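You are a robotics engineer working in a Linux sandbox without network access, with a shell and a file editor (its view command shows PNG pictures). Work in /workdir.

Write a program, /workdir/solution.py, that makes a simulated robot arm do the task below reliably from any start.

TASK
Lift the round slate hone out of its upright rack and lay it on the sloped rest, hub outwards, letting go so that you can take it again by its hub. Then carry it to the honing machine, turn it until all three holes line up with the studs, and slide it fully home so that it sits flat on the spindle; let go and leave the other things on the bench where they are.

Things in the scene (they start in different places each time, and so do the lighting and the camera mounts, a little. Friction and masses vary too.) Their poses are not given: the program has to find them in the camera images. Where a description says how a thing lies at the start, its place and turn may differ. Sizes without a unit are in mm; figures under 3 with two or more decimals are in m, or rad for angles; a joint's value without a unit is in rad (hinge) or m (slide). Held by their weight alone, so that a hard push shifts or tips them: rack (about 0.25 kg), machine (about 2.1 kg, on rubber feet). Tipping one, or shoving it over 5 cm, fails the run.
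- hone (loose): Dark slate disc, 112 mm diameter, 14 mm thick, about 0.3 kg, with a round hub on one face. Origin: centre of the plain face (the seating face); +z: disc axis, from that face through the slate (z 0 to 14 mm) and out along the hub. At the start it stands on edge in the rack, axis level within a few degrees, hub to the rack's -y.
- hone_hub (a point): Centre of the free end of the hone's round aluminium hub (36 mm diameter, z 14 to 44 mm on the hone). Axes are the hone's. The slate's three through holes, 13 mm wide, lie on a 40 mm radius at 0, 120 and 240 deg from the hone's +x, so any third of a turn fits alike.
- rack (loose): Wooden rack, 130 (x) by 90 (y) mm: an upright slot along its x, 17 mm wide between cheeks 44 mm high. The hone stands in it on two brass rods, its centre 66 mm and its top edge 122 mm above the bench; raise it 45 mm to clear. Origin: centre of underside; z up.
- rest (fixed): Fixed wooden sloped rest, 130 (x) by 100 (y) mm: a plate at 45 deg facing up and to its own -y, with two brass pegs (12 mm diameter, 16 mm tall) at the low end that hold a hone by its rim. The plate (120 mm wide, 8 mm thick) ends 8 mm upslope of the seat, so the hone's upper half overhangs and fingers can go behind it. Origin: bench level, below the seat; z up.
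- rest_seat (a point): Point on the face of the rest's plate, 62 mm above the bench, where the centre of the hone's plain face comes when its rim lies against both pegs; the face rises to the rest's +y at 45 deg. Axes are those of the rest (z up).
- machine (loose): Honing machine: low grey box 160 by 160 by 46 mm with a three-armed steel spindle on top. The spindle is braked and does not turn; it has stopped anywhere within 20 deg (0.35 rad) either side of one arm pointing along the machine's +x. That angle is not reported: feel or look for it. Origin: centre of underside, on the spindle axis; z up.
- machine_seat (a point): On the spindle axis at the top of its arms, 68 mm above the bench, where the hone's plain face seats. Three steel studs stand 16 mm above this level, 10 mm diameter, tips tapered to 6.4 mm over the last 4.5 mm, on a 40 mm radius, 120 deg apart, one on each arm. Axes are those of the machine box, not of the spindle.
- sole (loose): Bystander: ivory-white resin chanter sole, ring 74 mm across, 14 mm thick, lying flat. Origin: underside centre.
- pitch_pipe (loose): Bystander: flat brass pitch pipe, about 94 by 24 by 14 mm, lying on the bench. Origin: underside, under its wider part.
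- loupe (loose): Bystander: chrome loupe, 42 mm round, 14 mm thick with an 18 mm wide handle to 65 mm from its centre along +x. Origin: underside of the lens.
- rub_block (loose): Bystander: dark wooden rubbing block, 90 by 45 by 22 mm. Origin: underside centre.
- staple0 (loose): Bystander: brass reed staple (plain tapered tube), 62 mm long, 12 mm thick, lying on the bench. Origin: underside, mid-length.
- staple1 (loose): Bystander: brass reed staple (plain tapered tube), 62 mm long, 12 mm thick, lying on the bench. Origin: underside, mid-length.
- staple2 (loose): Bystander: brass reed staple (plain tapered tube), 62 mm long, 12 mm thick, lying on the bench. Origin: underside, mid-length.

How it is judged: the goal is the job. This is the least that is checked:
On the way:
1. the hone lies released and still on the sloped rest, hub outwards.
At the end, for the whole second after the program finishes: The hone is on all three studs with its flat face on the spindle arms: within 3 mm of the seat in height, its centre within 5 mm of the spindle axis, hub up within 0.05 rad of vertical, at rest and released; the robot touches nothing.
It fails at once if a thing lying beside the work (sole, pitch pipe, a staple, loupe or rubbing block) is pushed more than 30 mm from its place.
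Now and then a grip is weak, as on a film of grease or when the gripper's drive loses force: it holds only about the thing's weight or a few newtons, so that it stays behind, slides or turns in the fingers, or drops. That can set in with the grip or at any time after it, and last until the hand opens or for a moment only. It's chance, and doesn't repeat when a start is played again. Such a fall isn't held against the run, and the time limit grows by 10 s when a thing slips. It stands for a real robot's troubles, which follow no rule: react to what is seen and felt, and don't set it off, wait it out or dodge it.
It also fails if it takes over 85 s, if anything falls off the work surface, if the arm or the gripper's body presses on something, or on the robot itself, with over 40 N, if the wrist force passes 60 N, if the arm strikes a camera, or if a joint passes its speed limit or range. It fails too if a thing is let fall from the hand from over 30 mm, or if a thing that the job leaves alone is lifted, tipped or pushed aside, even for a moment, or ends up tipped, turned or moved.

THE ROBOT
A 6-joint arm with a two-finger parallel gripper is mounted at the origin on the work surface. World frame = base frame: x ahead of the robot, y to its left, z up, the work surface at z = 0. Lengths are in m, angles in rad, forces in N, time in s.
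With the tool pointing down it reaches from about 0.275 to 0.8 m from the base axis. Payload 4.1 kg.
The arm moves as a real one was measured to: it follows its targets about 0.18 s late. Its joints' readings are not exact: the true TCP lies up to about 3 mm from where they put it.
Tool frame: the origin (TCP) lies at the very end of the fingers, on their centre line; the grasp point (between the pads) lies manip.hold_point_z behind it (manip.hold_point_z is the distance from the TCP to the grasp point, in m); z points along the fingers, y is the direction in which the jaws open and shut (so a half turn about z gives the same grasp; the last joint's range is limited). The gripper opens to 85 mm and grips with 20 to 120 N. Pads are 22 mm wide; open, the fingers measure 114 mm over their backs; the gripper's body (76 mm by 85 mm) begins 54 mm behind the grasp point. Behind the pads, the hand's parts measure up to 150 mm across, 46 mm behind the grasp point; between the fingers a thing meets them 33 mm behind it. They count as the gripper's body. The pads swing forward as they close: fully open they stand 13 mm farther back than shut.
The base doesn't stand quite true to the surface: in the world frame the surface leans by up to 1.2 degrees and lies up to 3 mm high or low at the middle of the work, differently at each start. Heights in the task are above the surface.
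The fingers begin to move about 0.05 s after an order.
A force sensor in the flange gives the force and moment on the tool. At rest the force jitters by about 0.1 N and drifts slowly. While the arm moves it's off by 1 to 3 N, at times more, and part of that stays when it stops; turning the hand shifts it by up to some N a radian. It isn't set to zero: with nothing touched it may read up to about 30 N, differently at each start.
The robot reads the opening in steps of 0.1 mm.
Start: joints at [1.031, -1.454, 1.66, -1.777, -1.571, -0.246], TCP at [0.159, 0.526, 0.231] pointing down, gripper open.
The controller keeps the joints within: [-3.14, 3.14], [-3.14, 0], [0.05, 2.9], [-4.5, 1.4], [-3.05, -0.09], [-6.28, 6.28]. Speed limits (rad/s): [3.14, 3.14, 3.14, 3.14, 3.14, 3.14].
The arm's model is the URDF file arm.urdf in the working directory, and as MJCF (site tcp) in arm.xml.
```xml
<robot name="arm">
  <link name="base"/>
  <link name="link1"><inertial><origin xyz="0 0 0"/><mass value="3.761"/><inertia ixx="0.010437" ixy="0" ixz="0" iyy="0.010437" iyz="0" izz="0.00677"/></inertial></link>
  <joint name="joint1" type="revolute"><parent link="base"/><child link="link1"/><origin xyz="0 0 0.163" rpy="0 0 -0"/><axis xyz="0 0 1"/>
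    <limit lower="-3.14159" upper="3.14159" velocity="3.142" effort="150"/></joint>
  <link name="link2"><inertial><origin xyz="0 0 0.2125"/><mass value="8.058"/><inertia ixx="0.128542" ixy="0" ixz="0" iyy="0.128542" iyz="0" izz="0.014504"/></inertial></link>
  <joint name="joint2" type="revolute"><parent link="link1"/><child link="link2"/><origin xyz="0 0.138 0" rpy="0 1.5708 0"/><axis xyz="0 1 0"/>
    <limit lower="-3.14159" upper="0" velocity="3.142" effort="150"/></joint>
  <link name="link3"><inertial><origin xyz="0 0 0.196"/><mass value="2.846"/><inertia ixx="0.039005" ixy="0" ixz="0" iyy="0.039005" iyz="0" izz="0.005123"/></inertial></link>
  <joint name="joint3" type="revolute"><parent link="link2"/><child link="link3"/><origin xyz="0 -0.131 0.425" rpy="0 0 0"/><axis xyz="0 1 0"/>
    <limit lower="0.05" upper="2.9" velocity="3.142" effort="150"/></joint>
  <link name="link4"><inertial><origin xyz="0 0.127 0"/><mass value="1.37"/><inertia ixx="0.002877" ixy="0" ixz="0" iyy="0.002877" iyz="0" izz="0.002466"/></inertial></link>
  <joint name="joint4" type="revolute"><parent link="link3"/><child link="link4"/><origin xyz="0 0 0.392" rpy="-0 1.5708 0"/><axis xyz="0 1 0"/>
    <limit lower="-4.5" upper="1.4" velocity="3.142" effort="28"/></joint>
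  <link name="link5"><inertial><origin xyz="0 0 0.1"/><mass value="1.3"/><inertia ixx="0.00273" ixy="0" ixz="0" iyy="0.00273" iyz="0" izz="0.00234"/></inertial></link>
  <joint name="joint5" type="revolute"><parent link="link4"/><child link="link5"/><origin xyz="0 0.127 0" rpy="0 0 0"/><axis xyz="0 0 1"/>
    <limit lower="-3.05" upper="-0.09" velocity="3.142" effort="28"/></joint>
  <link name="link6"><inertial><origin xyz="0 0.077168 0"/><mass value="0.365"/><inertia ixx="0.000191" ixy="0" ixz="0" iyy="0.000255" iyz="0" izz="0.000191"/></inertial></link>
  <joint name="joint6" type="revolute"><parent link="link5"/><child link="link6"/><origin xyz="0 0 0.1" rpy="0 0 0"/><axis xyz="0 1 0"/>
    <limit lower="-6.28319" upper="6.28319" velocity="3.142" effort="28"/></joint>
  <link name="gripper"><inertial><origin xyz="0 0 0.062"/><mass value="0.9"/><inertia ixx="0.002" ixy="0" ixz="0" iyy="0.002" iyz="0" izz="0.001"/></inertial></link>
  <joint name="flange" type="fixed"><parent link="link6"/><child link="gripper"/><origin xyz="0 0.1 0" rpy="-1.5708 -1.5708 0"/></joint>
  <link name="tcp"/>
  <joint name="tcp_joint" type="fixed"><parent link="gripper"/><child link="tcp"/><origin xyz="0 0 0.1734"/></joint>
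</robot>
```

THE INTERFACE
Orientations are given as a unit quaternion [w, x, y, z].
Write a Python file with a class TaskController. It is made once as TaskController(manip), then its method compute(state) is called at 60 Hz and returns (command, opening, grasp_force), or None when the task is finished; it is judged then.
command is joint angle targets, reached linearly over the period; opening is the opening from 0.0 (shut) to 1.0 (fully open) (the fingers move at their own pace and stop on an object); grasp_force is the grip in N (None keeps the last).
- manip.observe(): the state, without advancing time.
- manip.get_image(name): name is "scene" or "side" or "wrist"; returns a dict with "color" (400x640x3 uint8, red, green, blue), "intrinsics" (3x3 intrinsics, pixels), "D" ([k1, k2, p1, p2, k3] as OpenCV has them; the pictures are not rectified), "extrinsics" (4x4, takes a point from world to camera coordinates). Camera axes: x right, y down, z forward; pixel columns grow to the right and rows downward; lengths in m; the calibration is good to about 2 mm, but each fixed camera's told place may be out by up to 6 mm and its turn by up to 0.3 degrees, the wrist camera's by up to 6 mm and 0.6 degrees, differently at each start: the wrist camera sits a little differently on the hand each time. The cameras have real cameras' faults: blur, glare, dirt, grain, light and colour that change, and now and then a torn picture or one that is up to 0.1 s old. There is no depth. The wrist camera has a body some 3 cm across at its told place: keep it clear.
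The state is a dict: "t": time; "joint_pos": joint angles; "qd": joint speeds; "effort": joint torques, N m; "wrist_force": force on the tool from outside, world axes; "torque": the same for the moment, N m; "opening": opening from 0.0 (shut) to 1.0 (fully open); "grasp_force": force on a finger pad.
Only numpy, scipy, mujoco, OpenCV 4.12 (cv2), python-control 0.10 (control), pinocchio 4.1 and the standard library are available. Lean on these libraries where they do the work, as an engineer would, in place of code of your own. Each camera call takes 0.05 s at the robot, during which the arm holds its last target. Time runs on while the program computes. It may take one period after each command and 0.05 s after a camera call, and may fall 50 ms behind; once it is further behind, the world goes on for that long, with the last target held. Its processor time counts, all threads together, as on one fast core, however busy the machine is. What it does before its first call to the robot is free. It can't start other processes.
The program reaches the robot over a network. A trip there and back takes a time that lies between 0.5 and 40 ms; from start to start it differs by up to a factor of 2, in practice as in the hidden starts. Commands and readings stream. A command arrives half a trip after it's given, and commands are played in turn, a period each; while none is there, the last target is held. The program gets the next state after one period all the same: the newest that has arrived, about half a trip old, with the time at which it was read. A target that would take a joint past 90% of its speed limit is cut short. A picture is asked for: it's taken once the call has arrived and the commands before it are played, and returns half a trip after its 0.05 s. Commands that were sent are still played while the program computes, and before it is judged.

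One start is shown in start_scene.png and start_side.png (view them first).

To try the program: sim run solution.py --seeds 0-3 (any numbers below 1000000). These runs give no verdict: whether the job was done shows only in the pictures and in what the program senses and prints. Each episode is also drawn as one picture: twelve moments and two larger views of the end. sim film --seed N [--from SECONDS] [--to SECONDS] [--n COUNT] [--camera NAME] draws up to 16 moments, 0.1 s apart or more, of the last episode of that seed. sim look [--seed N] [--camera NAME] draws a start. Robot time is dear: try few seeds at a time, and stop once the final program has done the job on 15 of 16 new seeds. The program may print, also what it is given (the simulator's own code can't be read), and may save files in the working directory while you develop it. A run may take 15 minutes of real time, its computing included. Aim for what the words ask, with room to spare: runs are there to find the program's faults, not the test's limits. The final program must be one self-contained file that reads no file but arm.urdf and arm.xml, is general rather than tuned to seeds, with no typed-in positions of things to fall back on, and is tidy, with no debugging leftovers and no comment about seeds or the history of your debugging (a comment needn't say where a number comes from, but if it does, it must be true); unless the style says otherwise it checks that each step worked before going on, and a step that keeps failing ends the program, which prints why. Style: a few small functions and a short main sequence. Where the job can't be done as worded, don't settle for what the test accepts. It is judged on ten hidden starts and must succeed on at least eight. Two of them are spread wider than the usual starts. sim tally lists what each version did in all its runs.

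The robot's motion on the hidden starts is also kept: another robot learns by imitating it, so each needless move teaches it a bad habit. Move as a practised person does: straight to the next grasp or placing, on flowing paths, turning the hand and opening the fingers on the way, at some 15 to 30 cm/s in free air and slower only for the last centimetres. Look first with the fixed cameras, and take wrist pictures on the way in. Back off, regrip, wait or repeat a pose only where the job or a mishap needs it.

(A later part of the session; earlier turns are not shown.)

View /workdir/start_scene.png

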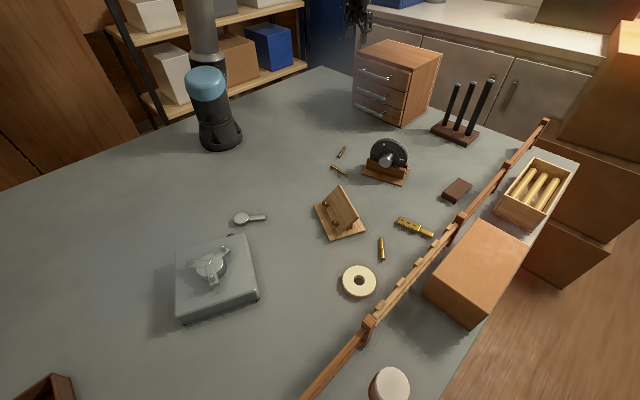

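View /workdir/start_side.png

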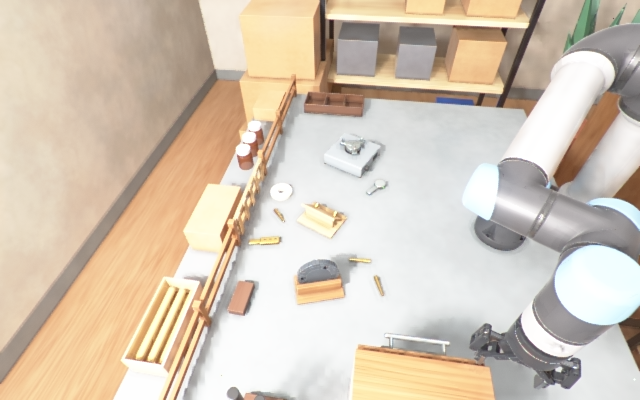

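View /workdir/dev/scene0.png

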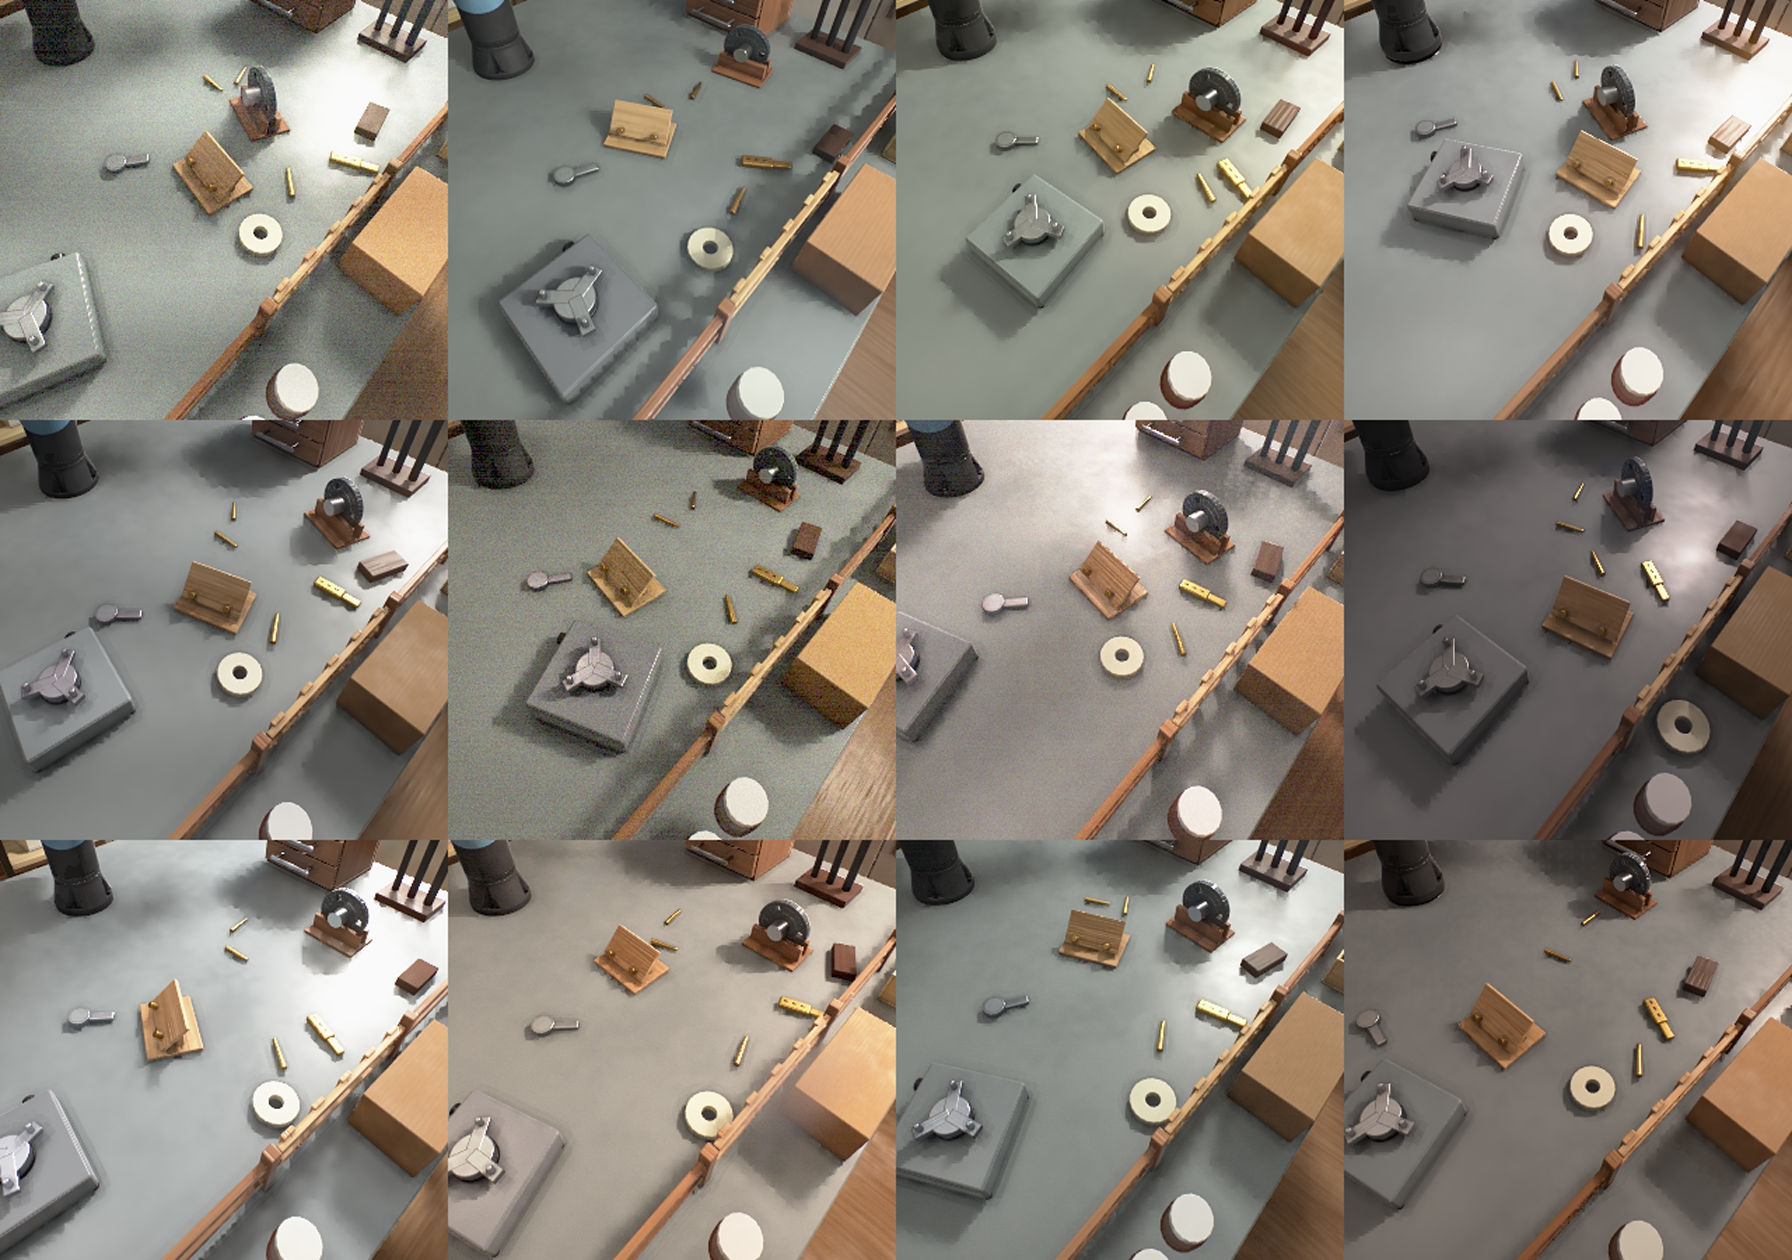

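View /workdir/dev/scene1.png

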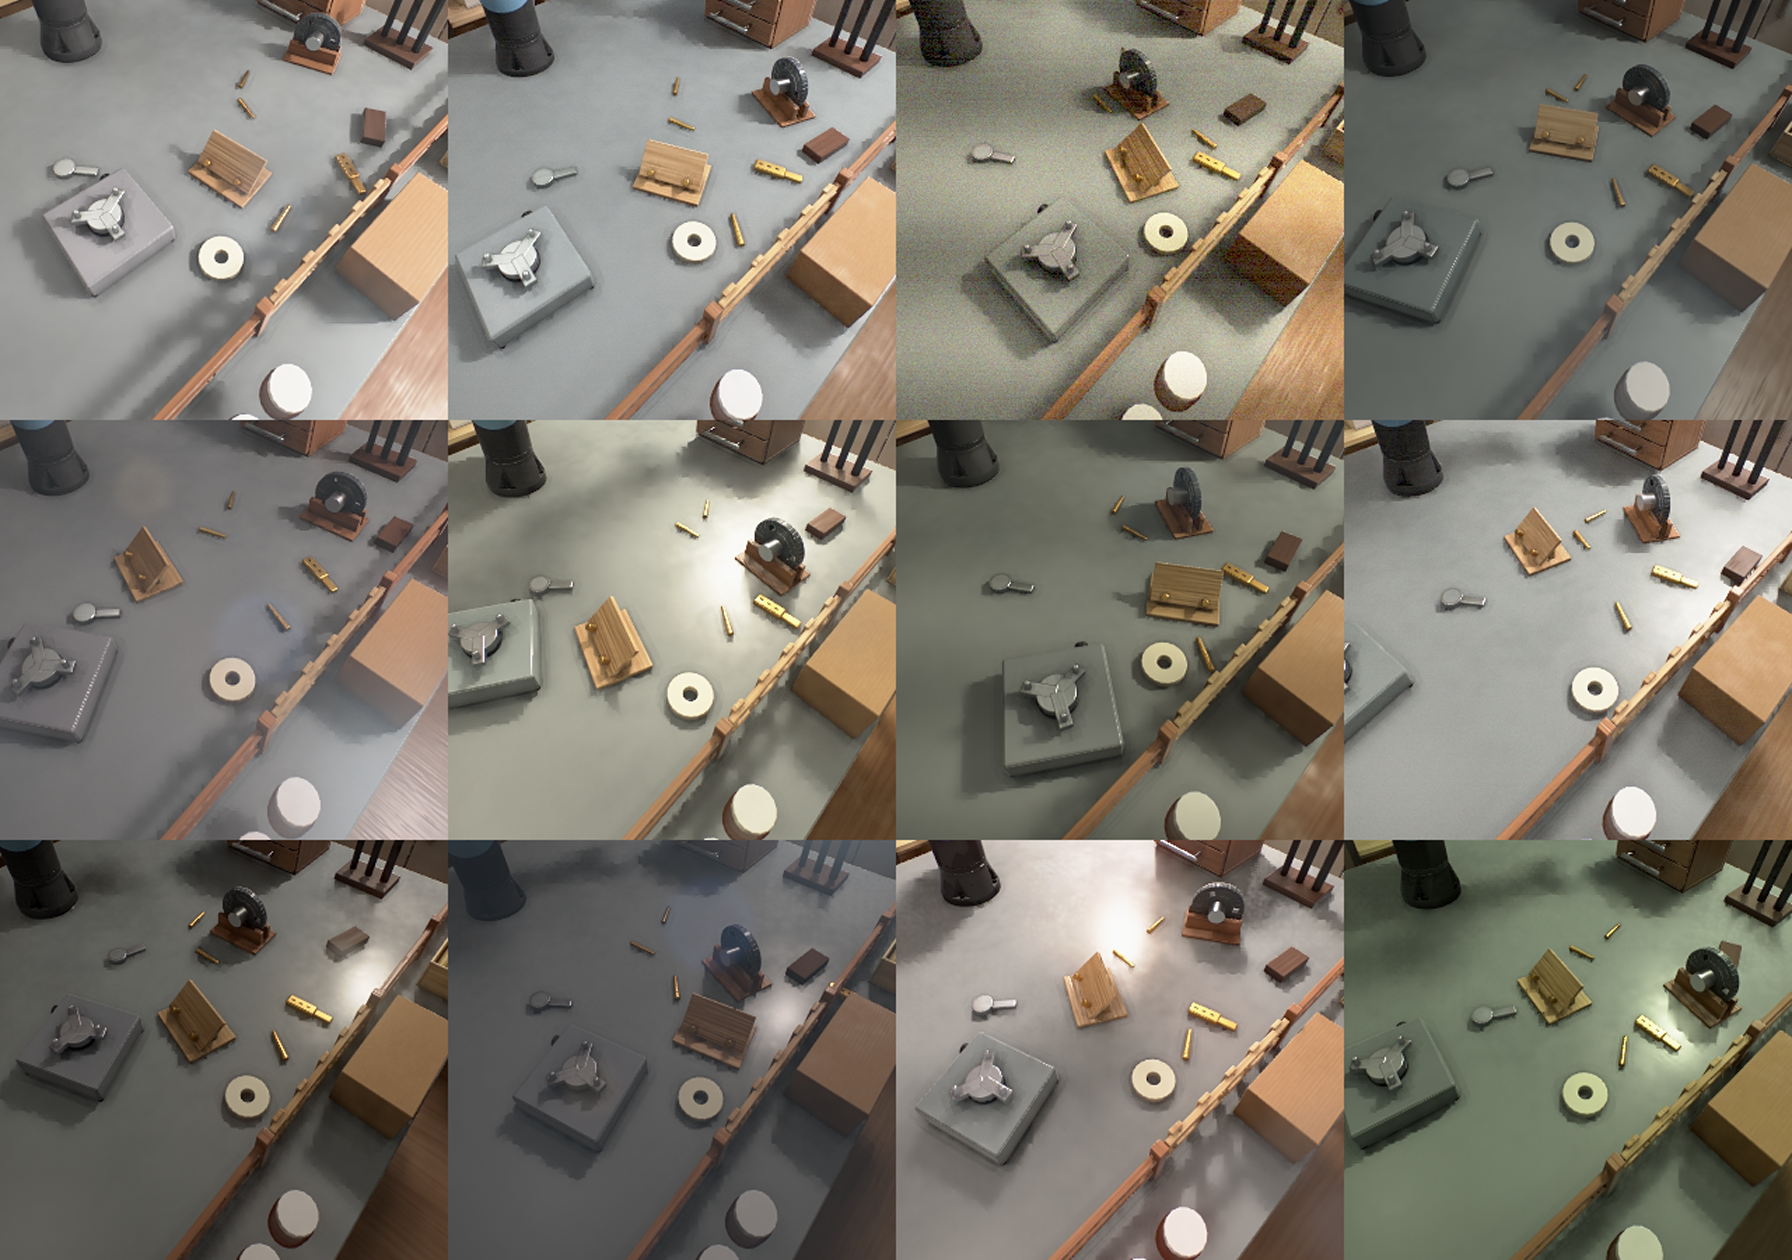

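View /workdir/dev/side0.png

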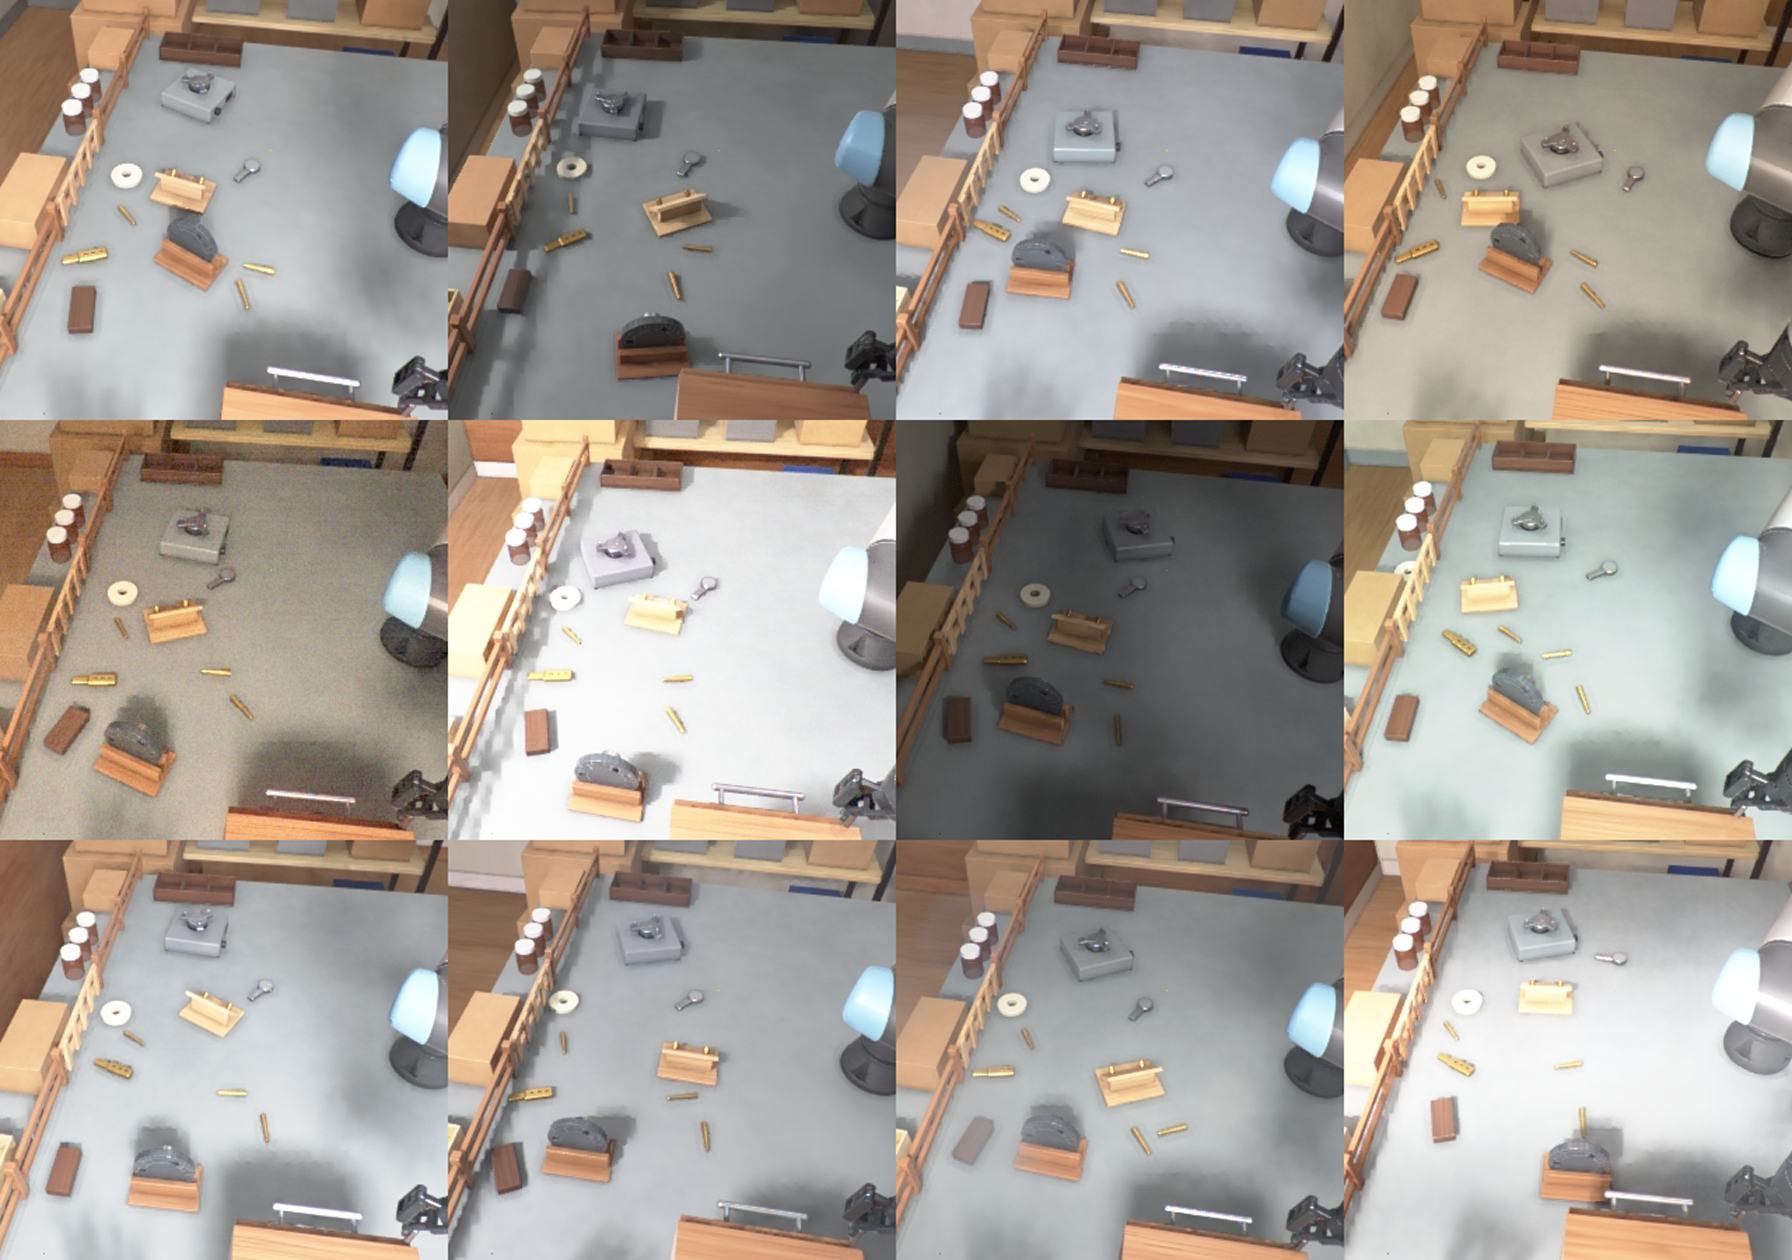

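```bash
cd /workdir; cat > dev/u.py <<'E'
import pickle,numpy as np,cv2,mujoco
np.set_printoptions(precision=4,suppress=True,linewidth=160)
def load(n): return pickle.load(open(f'/workdir/data/{n}.pkl','rb'))
def ray(v,p):
    T=np.linalg.inv(v['extrinsics']); u=cv2.undistortPoints(np.array([[p]],float),v['intrinsics'],np.array(v['D']))[0,0]
    d=T[:3,:3]@[*u,1]; return T[:3,3],d/np.linalg.norm(d)
def back(v,p,z):
    o,d=ray(v,p); return o+d*(z-o[2])/d[2]
def tri(*vp):
    A=0;b=0
    for v,p in vp:
        o,d=ray(v,p);M=np.eye(3)-np.outer(d,d);A=A+M;b=b+M@o
    return np.linalg.solve(A,b)
M=mujoco.MjModel.from_xml_path('/workdir/arm.xml');D=mujoco.MjData(M)
def fk(q):
    D.qpos[:]=q;mujoco.mj_kinematics(M,D);T=np.eye(4);T[:3,:3]=D.site_xmat[0].reshape(3,3);T[:3,3]=D.site_xpos[0];return T
E
cd dev; python - <<'E'
from u import *
d=load('s2');v=d['scene']
print(back(v,(394,175),.01),back(v,(327,195),.01),back(v,(268,247),.068))
print('cab',back(v,(353,86),0),back(v,(400,108),0),back(v,(428,88),0))
for z in (.16,.18,.2,.22):print(z,back(v,(357,28),z),back(v,(413,48),z),back(v,(446,31),z))
print('rail',back(v,(358,320),0),back(v,(450,222),0))
for s in (0,1,2):
  d=load(f's{s}');T=fk(d['st']['joint_pos']);print(np.linalg.inv(d['wrist']['extrinsics']@T))
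print(T)
ims=[load(f's{s}')['wrist']['color'][200:] for s in range(12)]
cv2.imwrite('a.png',np.vstack([np.hstack(ims[i*2:i*2+2]) for i in range(6)])[...,::-1])
E
```

View /workdir/dev/a.png

```text
[0.6118 0.2223 0.01  ] [0.5305 0.0252 0.01  ] [ 0.5814 -0.2049  0.068 ]
cab [0.1717 0.5326 0.    ] [0.4068 0.5397 0.    ] [0.3989 0.7471 0.    ]
0.16 [0.0551 0.6652 0.16  ] [0.3302 0.6665 0.16  ] [0.3285 0.9048 0.16  ]
0.18 [0.0932 0.6189 0.18  ] [0.3555 0.6201 0.18  ] [0.3538 0.8473 0.18  ]
0.2 [0.1313 0.5726 0.2   ] [0.3807 0.5738 0.2   ] [0.3792 0.7898 0.2   ]
0.22 [0.1694 0.5263 0.22  ] [0.406  0.5274 0.22  ] [0.4045 0.7323 0.22  ]
rail [ 0.8068 -0.1577  0.    ] [0.8114 0.1984 0.    ]
[[-0.001  -0.9555 -0.295   0.0747]
 [ 1.     -0.001  -0.0004  0.0108]
 [ 0.0001 -0.295   0.9555 -0.1434]
 [ 0.      0.      0.      1.    ]]
[[-0.001  -0.9555 -0.295   0.0747]
 [ 1.     -0.0009 -0.0004  0.0108]
 [ 0.0001 -0.295   0.9555 -0.1434]
 [ 0.      0.      0.      1.    ]]
[[-0.001  -0.9555 -0.295   0.0747]
 [ 1.     -0.0009 -0.0004  0.0109]
 [ 0.0001 -0.295   0.9555 -0.1434]
 [ 0.      0.      0.      1.    ]]
[[ 0.2896  0.9572  0.      0.1593]
 [ 0.9572 -0.2896 -0.      0.5264]
 [-0.      0.     -1.      0.2313]
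 [ 0.      0.      0.      1.    ]]
```

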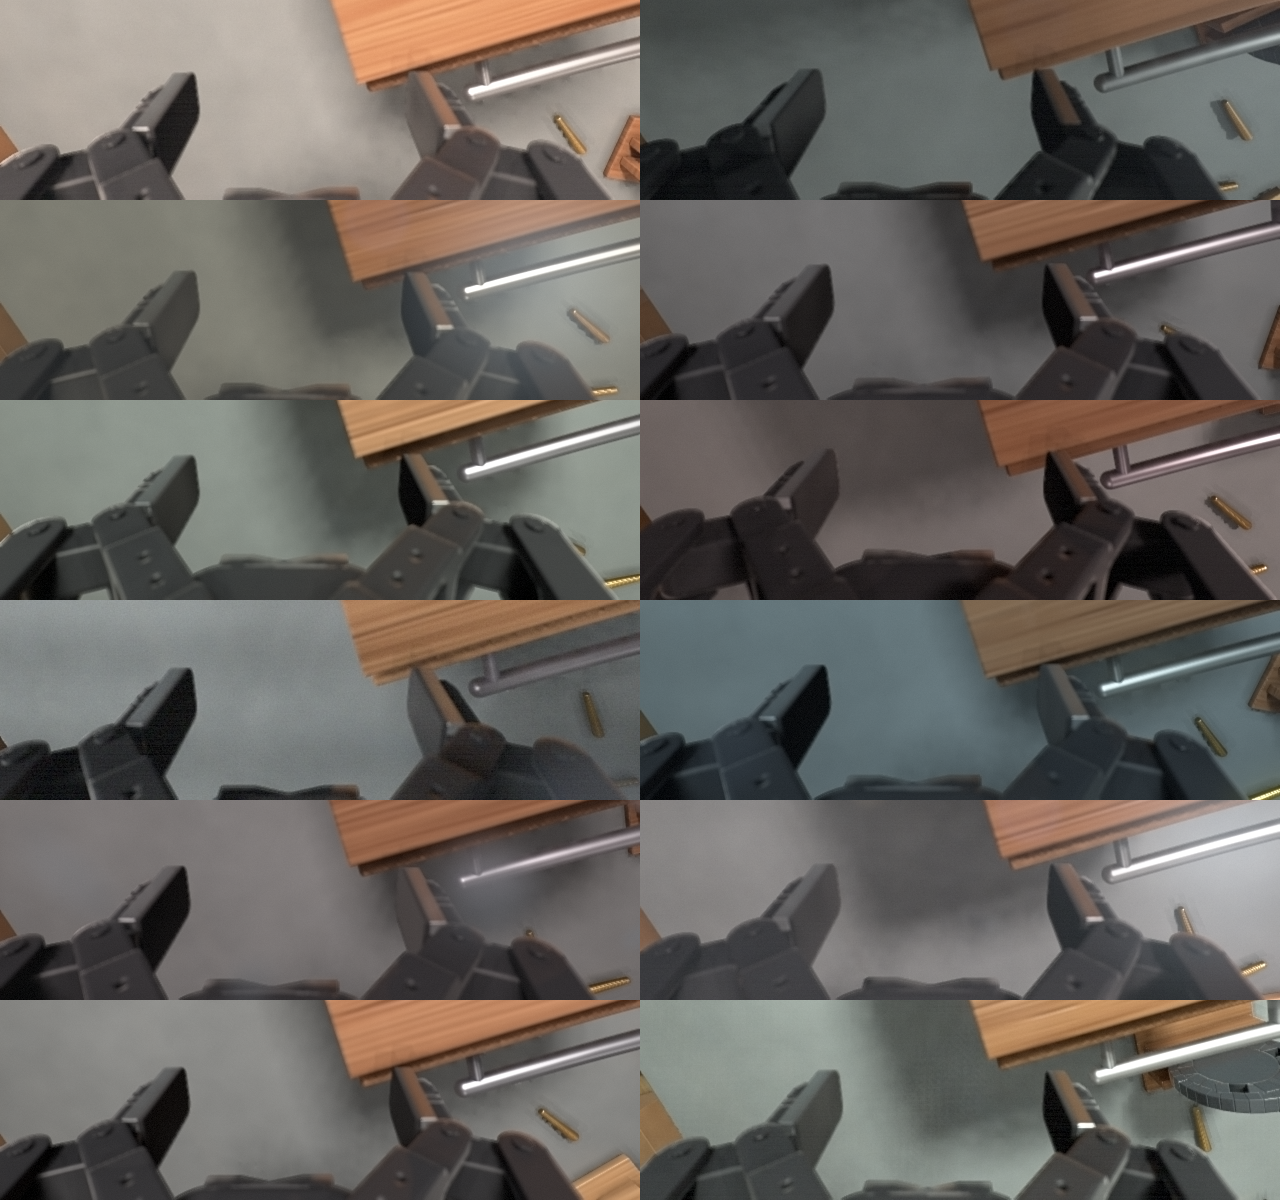

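```bash
cd /workdir; cat > dev/survey.py <<'E'
import numpy as np, pickle, mujoco
from scipy.spatial.transform import Rotation as Ro
M=mujoco.MjModel.from_xml_path('arm.xml');D=mujoco.MjData(M)
def fk(q):
    D.qpos[:]=q;mujoco.mj_kinematics(M,D);mujoco.mj_comPos(M,D);return D.site_xpos[0].copy(),D.site_xmat[0].reshape(3,3).copy()
def ik(p,R,q):
    q=q.copy();J=np.zeros((6,6))
    for _ in range(60):
        a,B=fk(q);mujoco.mj_jacSite(M,D,J[:3],J[3:],0)
        e=np.r_[p-a,Ro.from_matrix(R@B.T).as_rotvec()];dq=np.linalg.solve(J,e);q+=dq/max(1,abs(dq).max()/.2)
    return q
DOWN=np.diag([1.,-1,-1])
class TaskController:
    def __init__(s, manip): s.m=manip;s.g=s.run();s.o=1.
    def compute(s, st):
        s.st=st;q=next(s.g,None);return None if q is None else (q,s.o,40)
    def run(s):
        q=s.st['joint_pos'].copy();out=[]
        K,S,C=np.array([.612,.222,.066]),np.array([.53,.025,.05]),np.array([.581,-.205,.068])
        L=[(np.array([.35,.38,0]),.28,(0,0,30),1),(K,.10,(0,0,0),1),(K,.11,(40,0,0),.5),(K,.11,(-35,0,0),.5),(K,.10,(0,25,0),.17),
           (S,.09,(-45,0,0),.42),(S,.07,(0,25,0),.7),(S,.06,(0,0,0),.7),(S,.09,(40,0,0),1),(C,.06,(0,0,0),1),(C,.06,(0,0,80),1),(C,.08,(35,0,0),1),(C,.08,(0,25,0),1),(C,.08,(0,-35,0),1)]
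        for c,d,e,o in L:
            R=Ro.from_euler('xyz',e,degrees=True).as_matrix()@DOWN
            g=ik(c-d*R[:,2],R,q);n=int(60*max(1.0,abs(g-q).max()*1.3));s.o=o
            if c is S and e[0]==-45: 
                mid=ik(np.array([.55,.12,.24]),DOWN,q)
                for i in range(60):
                    u=(i+1)/60;yield q+(mid-q)*u*u*(3-2*u)
                q=mid;g=ik(c-d*R[:,2]+[-.05,-.03,.04],R,q)
            for i in range(n):
                u=(i+1)/n;yield q+(g-q)*u*u*(3-2*u)
            q=g
            for i in range(30): yield q
            v={n:s.m.get_image(n) for n in ('wrist','scene','side')};v['st']=s.st;out.append(v)
            print(np.round(s.st['joint_pos']-q,4),s.st['opening'],np.round(s.st['wrist_force'],1),s.st['t'])
        pickle.dump(out,open('/workdir/data/survey.pkl','wb'))
E
sim run dev/survey.py --seeds 2; cd dev; python - <<'E'
from u import *
S=load('survey');ims=[v['wrist']['color'] for v in S[1:]]+[S[0]['wrist']['color']]*2
cv2.imwrite('a.png',np.vstack([np.hstack(ims[i*3:i*3+3]) for i in range(5)])[...,::-1])
E
```

View /workdir/dev/a.png

```text
seed 2: stopped at 6.22 s: the force at the wrist passed 60 N (6.22 s)
  peaks (forces smoothed over 0.04 s; joint_speed as a share of its limit): {'wrist_N': 60.67, 'joint_speed': 0.38}
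  printed:
    [ 0.0003  0.0001  0.     -0.0001 -0.     -0.0002] 0.9996955503512881 [-1.  -3.3 -9.8] 1.4833
    [ 0.0002 -0.0002  0.0001  0.0002 -0.     -0.0001] 0.9996955503512881 [-2.2 -3.6 -9.1] 3.225
    [ 0.0002  0.     -0.0001 -0.     -0.0005  0.0003] 0.5004449648711944 [ -1.7  -3.3 -10.9] 4.9667
seed 2 drawn, picture: /workdir/pics/film_25_2.png
1 run
Traceback (most recent call last):
  File "<stdin>", line 2, in <module>
  File "/workdir/dev/u.py", line 3, in load
    def load(n): return pickle.load(open(f'/workdir/data/{n}.pkl','rb'))
                                    ~~~~^^^^^^^^^^^^^^^^^^^^^^^^^^^^^^^
FileNotFoundError: [Errno 2] No such file or directory: '/workdir/data/survey.pkl'
```

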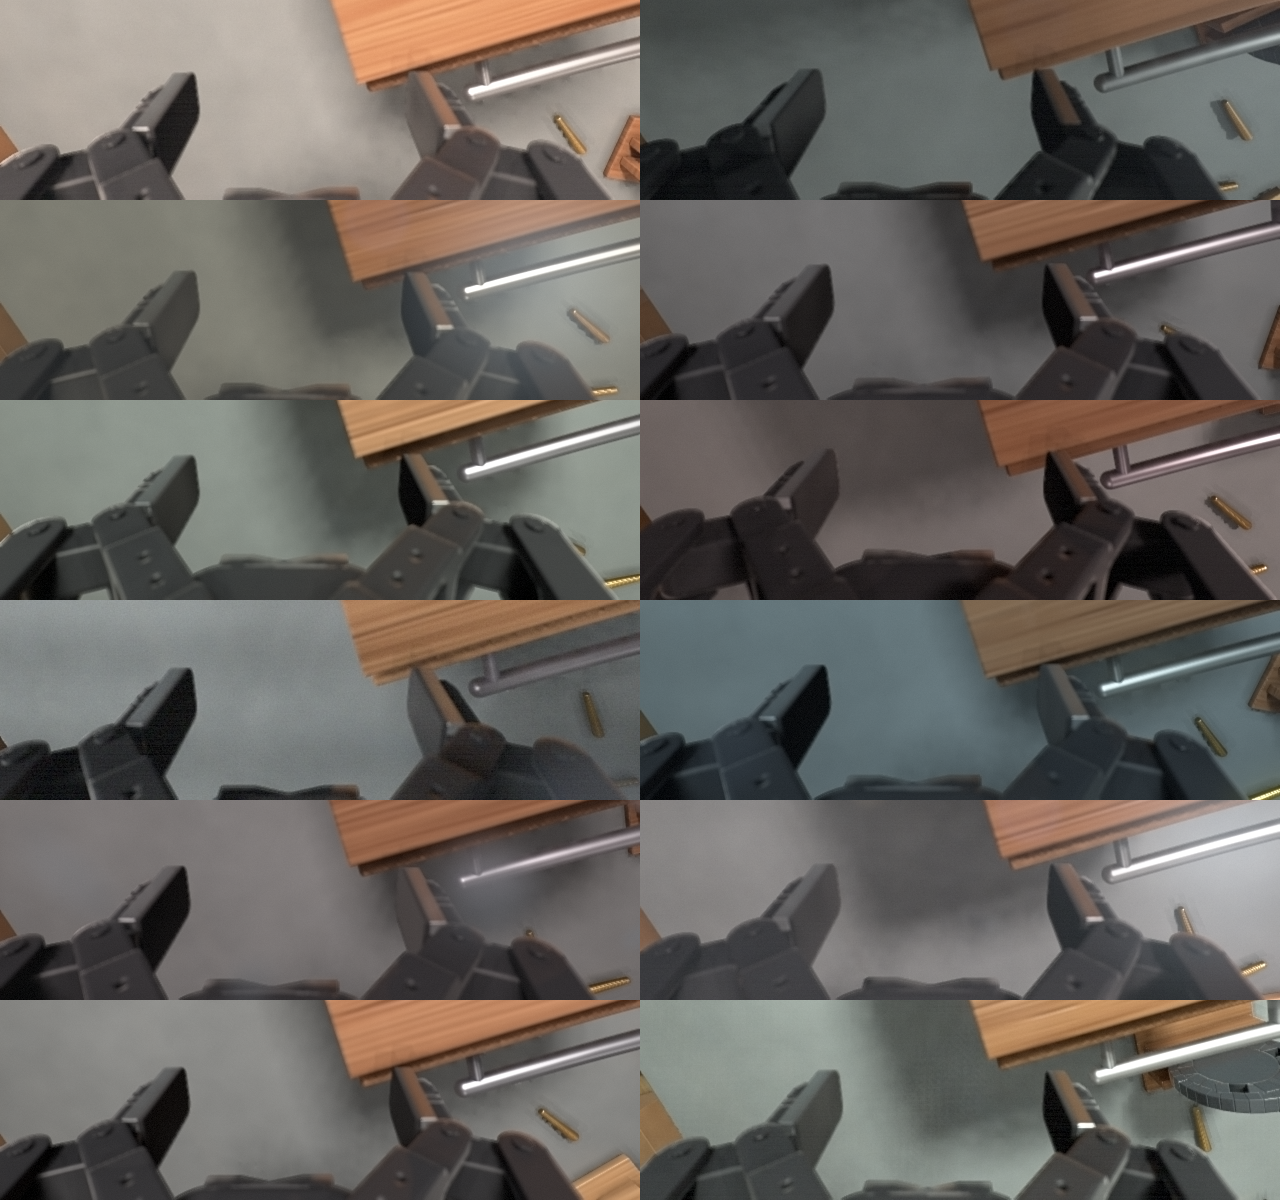

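View /workdir/pics/film_25_2.png

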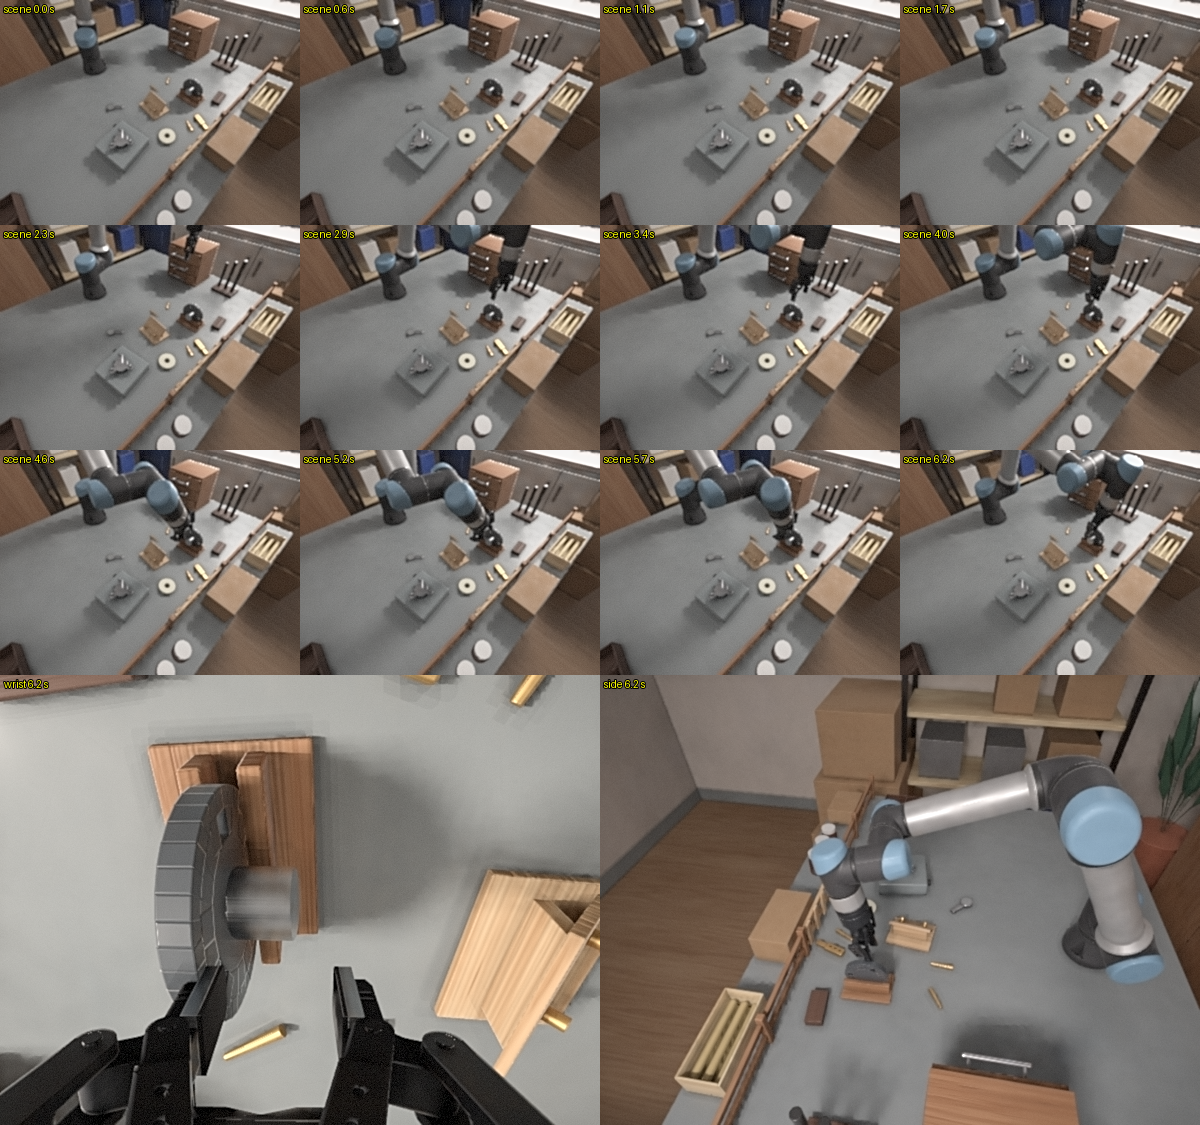

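```bash
cd /workdir; python - <<'E'
t=open('dev/survey.py').read()
t=t.replace("""            for i in range(n):
                u=(i+1)/n;yield q+(g-q)*u*u*(3-2*u)
            q=g""","""            (a,A),(b,B)=fk(q),fk(g);rv=Ro.from_matrix(B@A.T).as_rotvec()
            for i in range(n):
                u=(i+1)/n;u=u*u*(3-2*u);q=ik(a+(b-a)*u+[0,0,.16*u*(1-u)],Ro.from_rotvec(rv*u).as_matrix()@A,q,3);yield q""").replace("def ik(p,R,q)","def ik(p,R,q,n=60)").replace("for _ in range(60)","for _ in range(n)")
open('dev/survey.py','w').write(t)
E
sim run dev/survey.py --seeds 2; cd dev; python - <<'E'
from u import *
S=load('survey');ims=[v['wrist']['color'] for v in S[1:]]+[S[0]['wrist']['color']]*2
cv2.imwrite('b.png',np.vstack([np.hstack(ims[i*3:i*3+3]) for i in range(5)])[...,::-1])
E
```

View /workdir/dev/b.png

```text
seed 2: ran (29.58 s)
  peaks (forces smoothed over 0.04 s; joint_speed as a share of its limit): {'wrist_N': 2.02, 'joint_speed': 0.39}
  printed:
    [ 0.0003 -0.     -0.0001  0.0001 -0.     -0.0002] 0.9996955503512881 [-1.  -3.4 -9.7] 1.4833
    [ 0.0002 -0.0003  0.0001  0.0003 -0.     -0.0002] 0.9996955503512881 [-2.2 -3.7 -9. ] 3.225
    [ 0.0002 -0.0001 -0.0002  0.     -0.0004  0.0004] 0.5004449648711944 [ -1.7  -3.5 -10.4] 4.9667
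    [-0.0001 -0.0002  0.0002 -0.0003  0.0003 -0.0003] 0.5004449648711944 [-3.  -3.  -8.1] 7.2833
    [ 0.0002 -0.0002  0.0001 -0.0002 -0.0004  0.0003] 0.16960187353629977 [-1.8 -3.1 -9.4] 9.0333
    [-0.0001 -0.0001 -0.0002  0.0002  0.0003 -0.0002] 0.42042154566744727 [-1.7 -2.7 -7.9] 12.0417
    [ 0.0002 -0.0003  0.0003 -0.0003 -0.0004  0.0003] 0.6999063231850117 [-1.2 -3.2 -9.7] 13.7833
    [ 0.      0.0001 -0.0004  0.0007 -0.0001  0.    ] 0.6999063231850117 [-1.9 -3.  -8.3] 15.525
    [ 0.0002 -0.0002  0.0001 -0.0003 -0.0003  0.0004] 0.9996955503512881 [ -2.3  -3.3 -10.9] 17.2667
    [-0.0001 -0.0001 -0.0001  0.0005  0.0004 -0.0001] 0.9996955503512881 [-2.4 -2.6 -9.5] 19.0167
    [-0.     -0.     -0.0001  0.0001  0.      0.0004] 0.9996955503512881 [-0.1 -2.2 -9.2] 21.5583
    [ 0.0001 -0.0001 -0.0001  0.0001 -0.0002 -0.0004] 0.9996955503512881 [ -2.5  -3.5 -10. ] 23.6667
    [-0.0002 -0.0001  0.0001  0.      0.0004 -0.0004] 0.9996955503512881 [-2.3 -3.4 -9.6] 25.4083
    [ 0.0001 -0.     -0.0002  0.0005 -0.0002  0.0001] 0.9996955503512881 [-2.3 -3.3 -9.5] 28.0167
seed 2 drawn, picture: /workdir/pics/film_26_2.png
1 run
```

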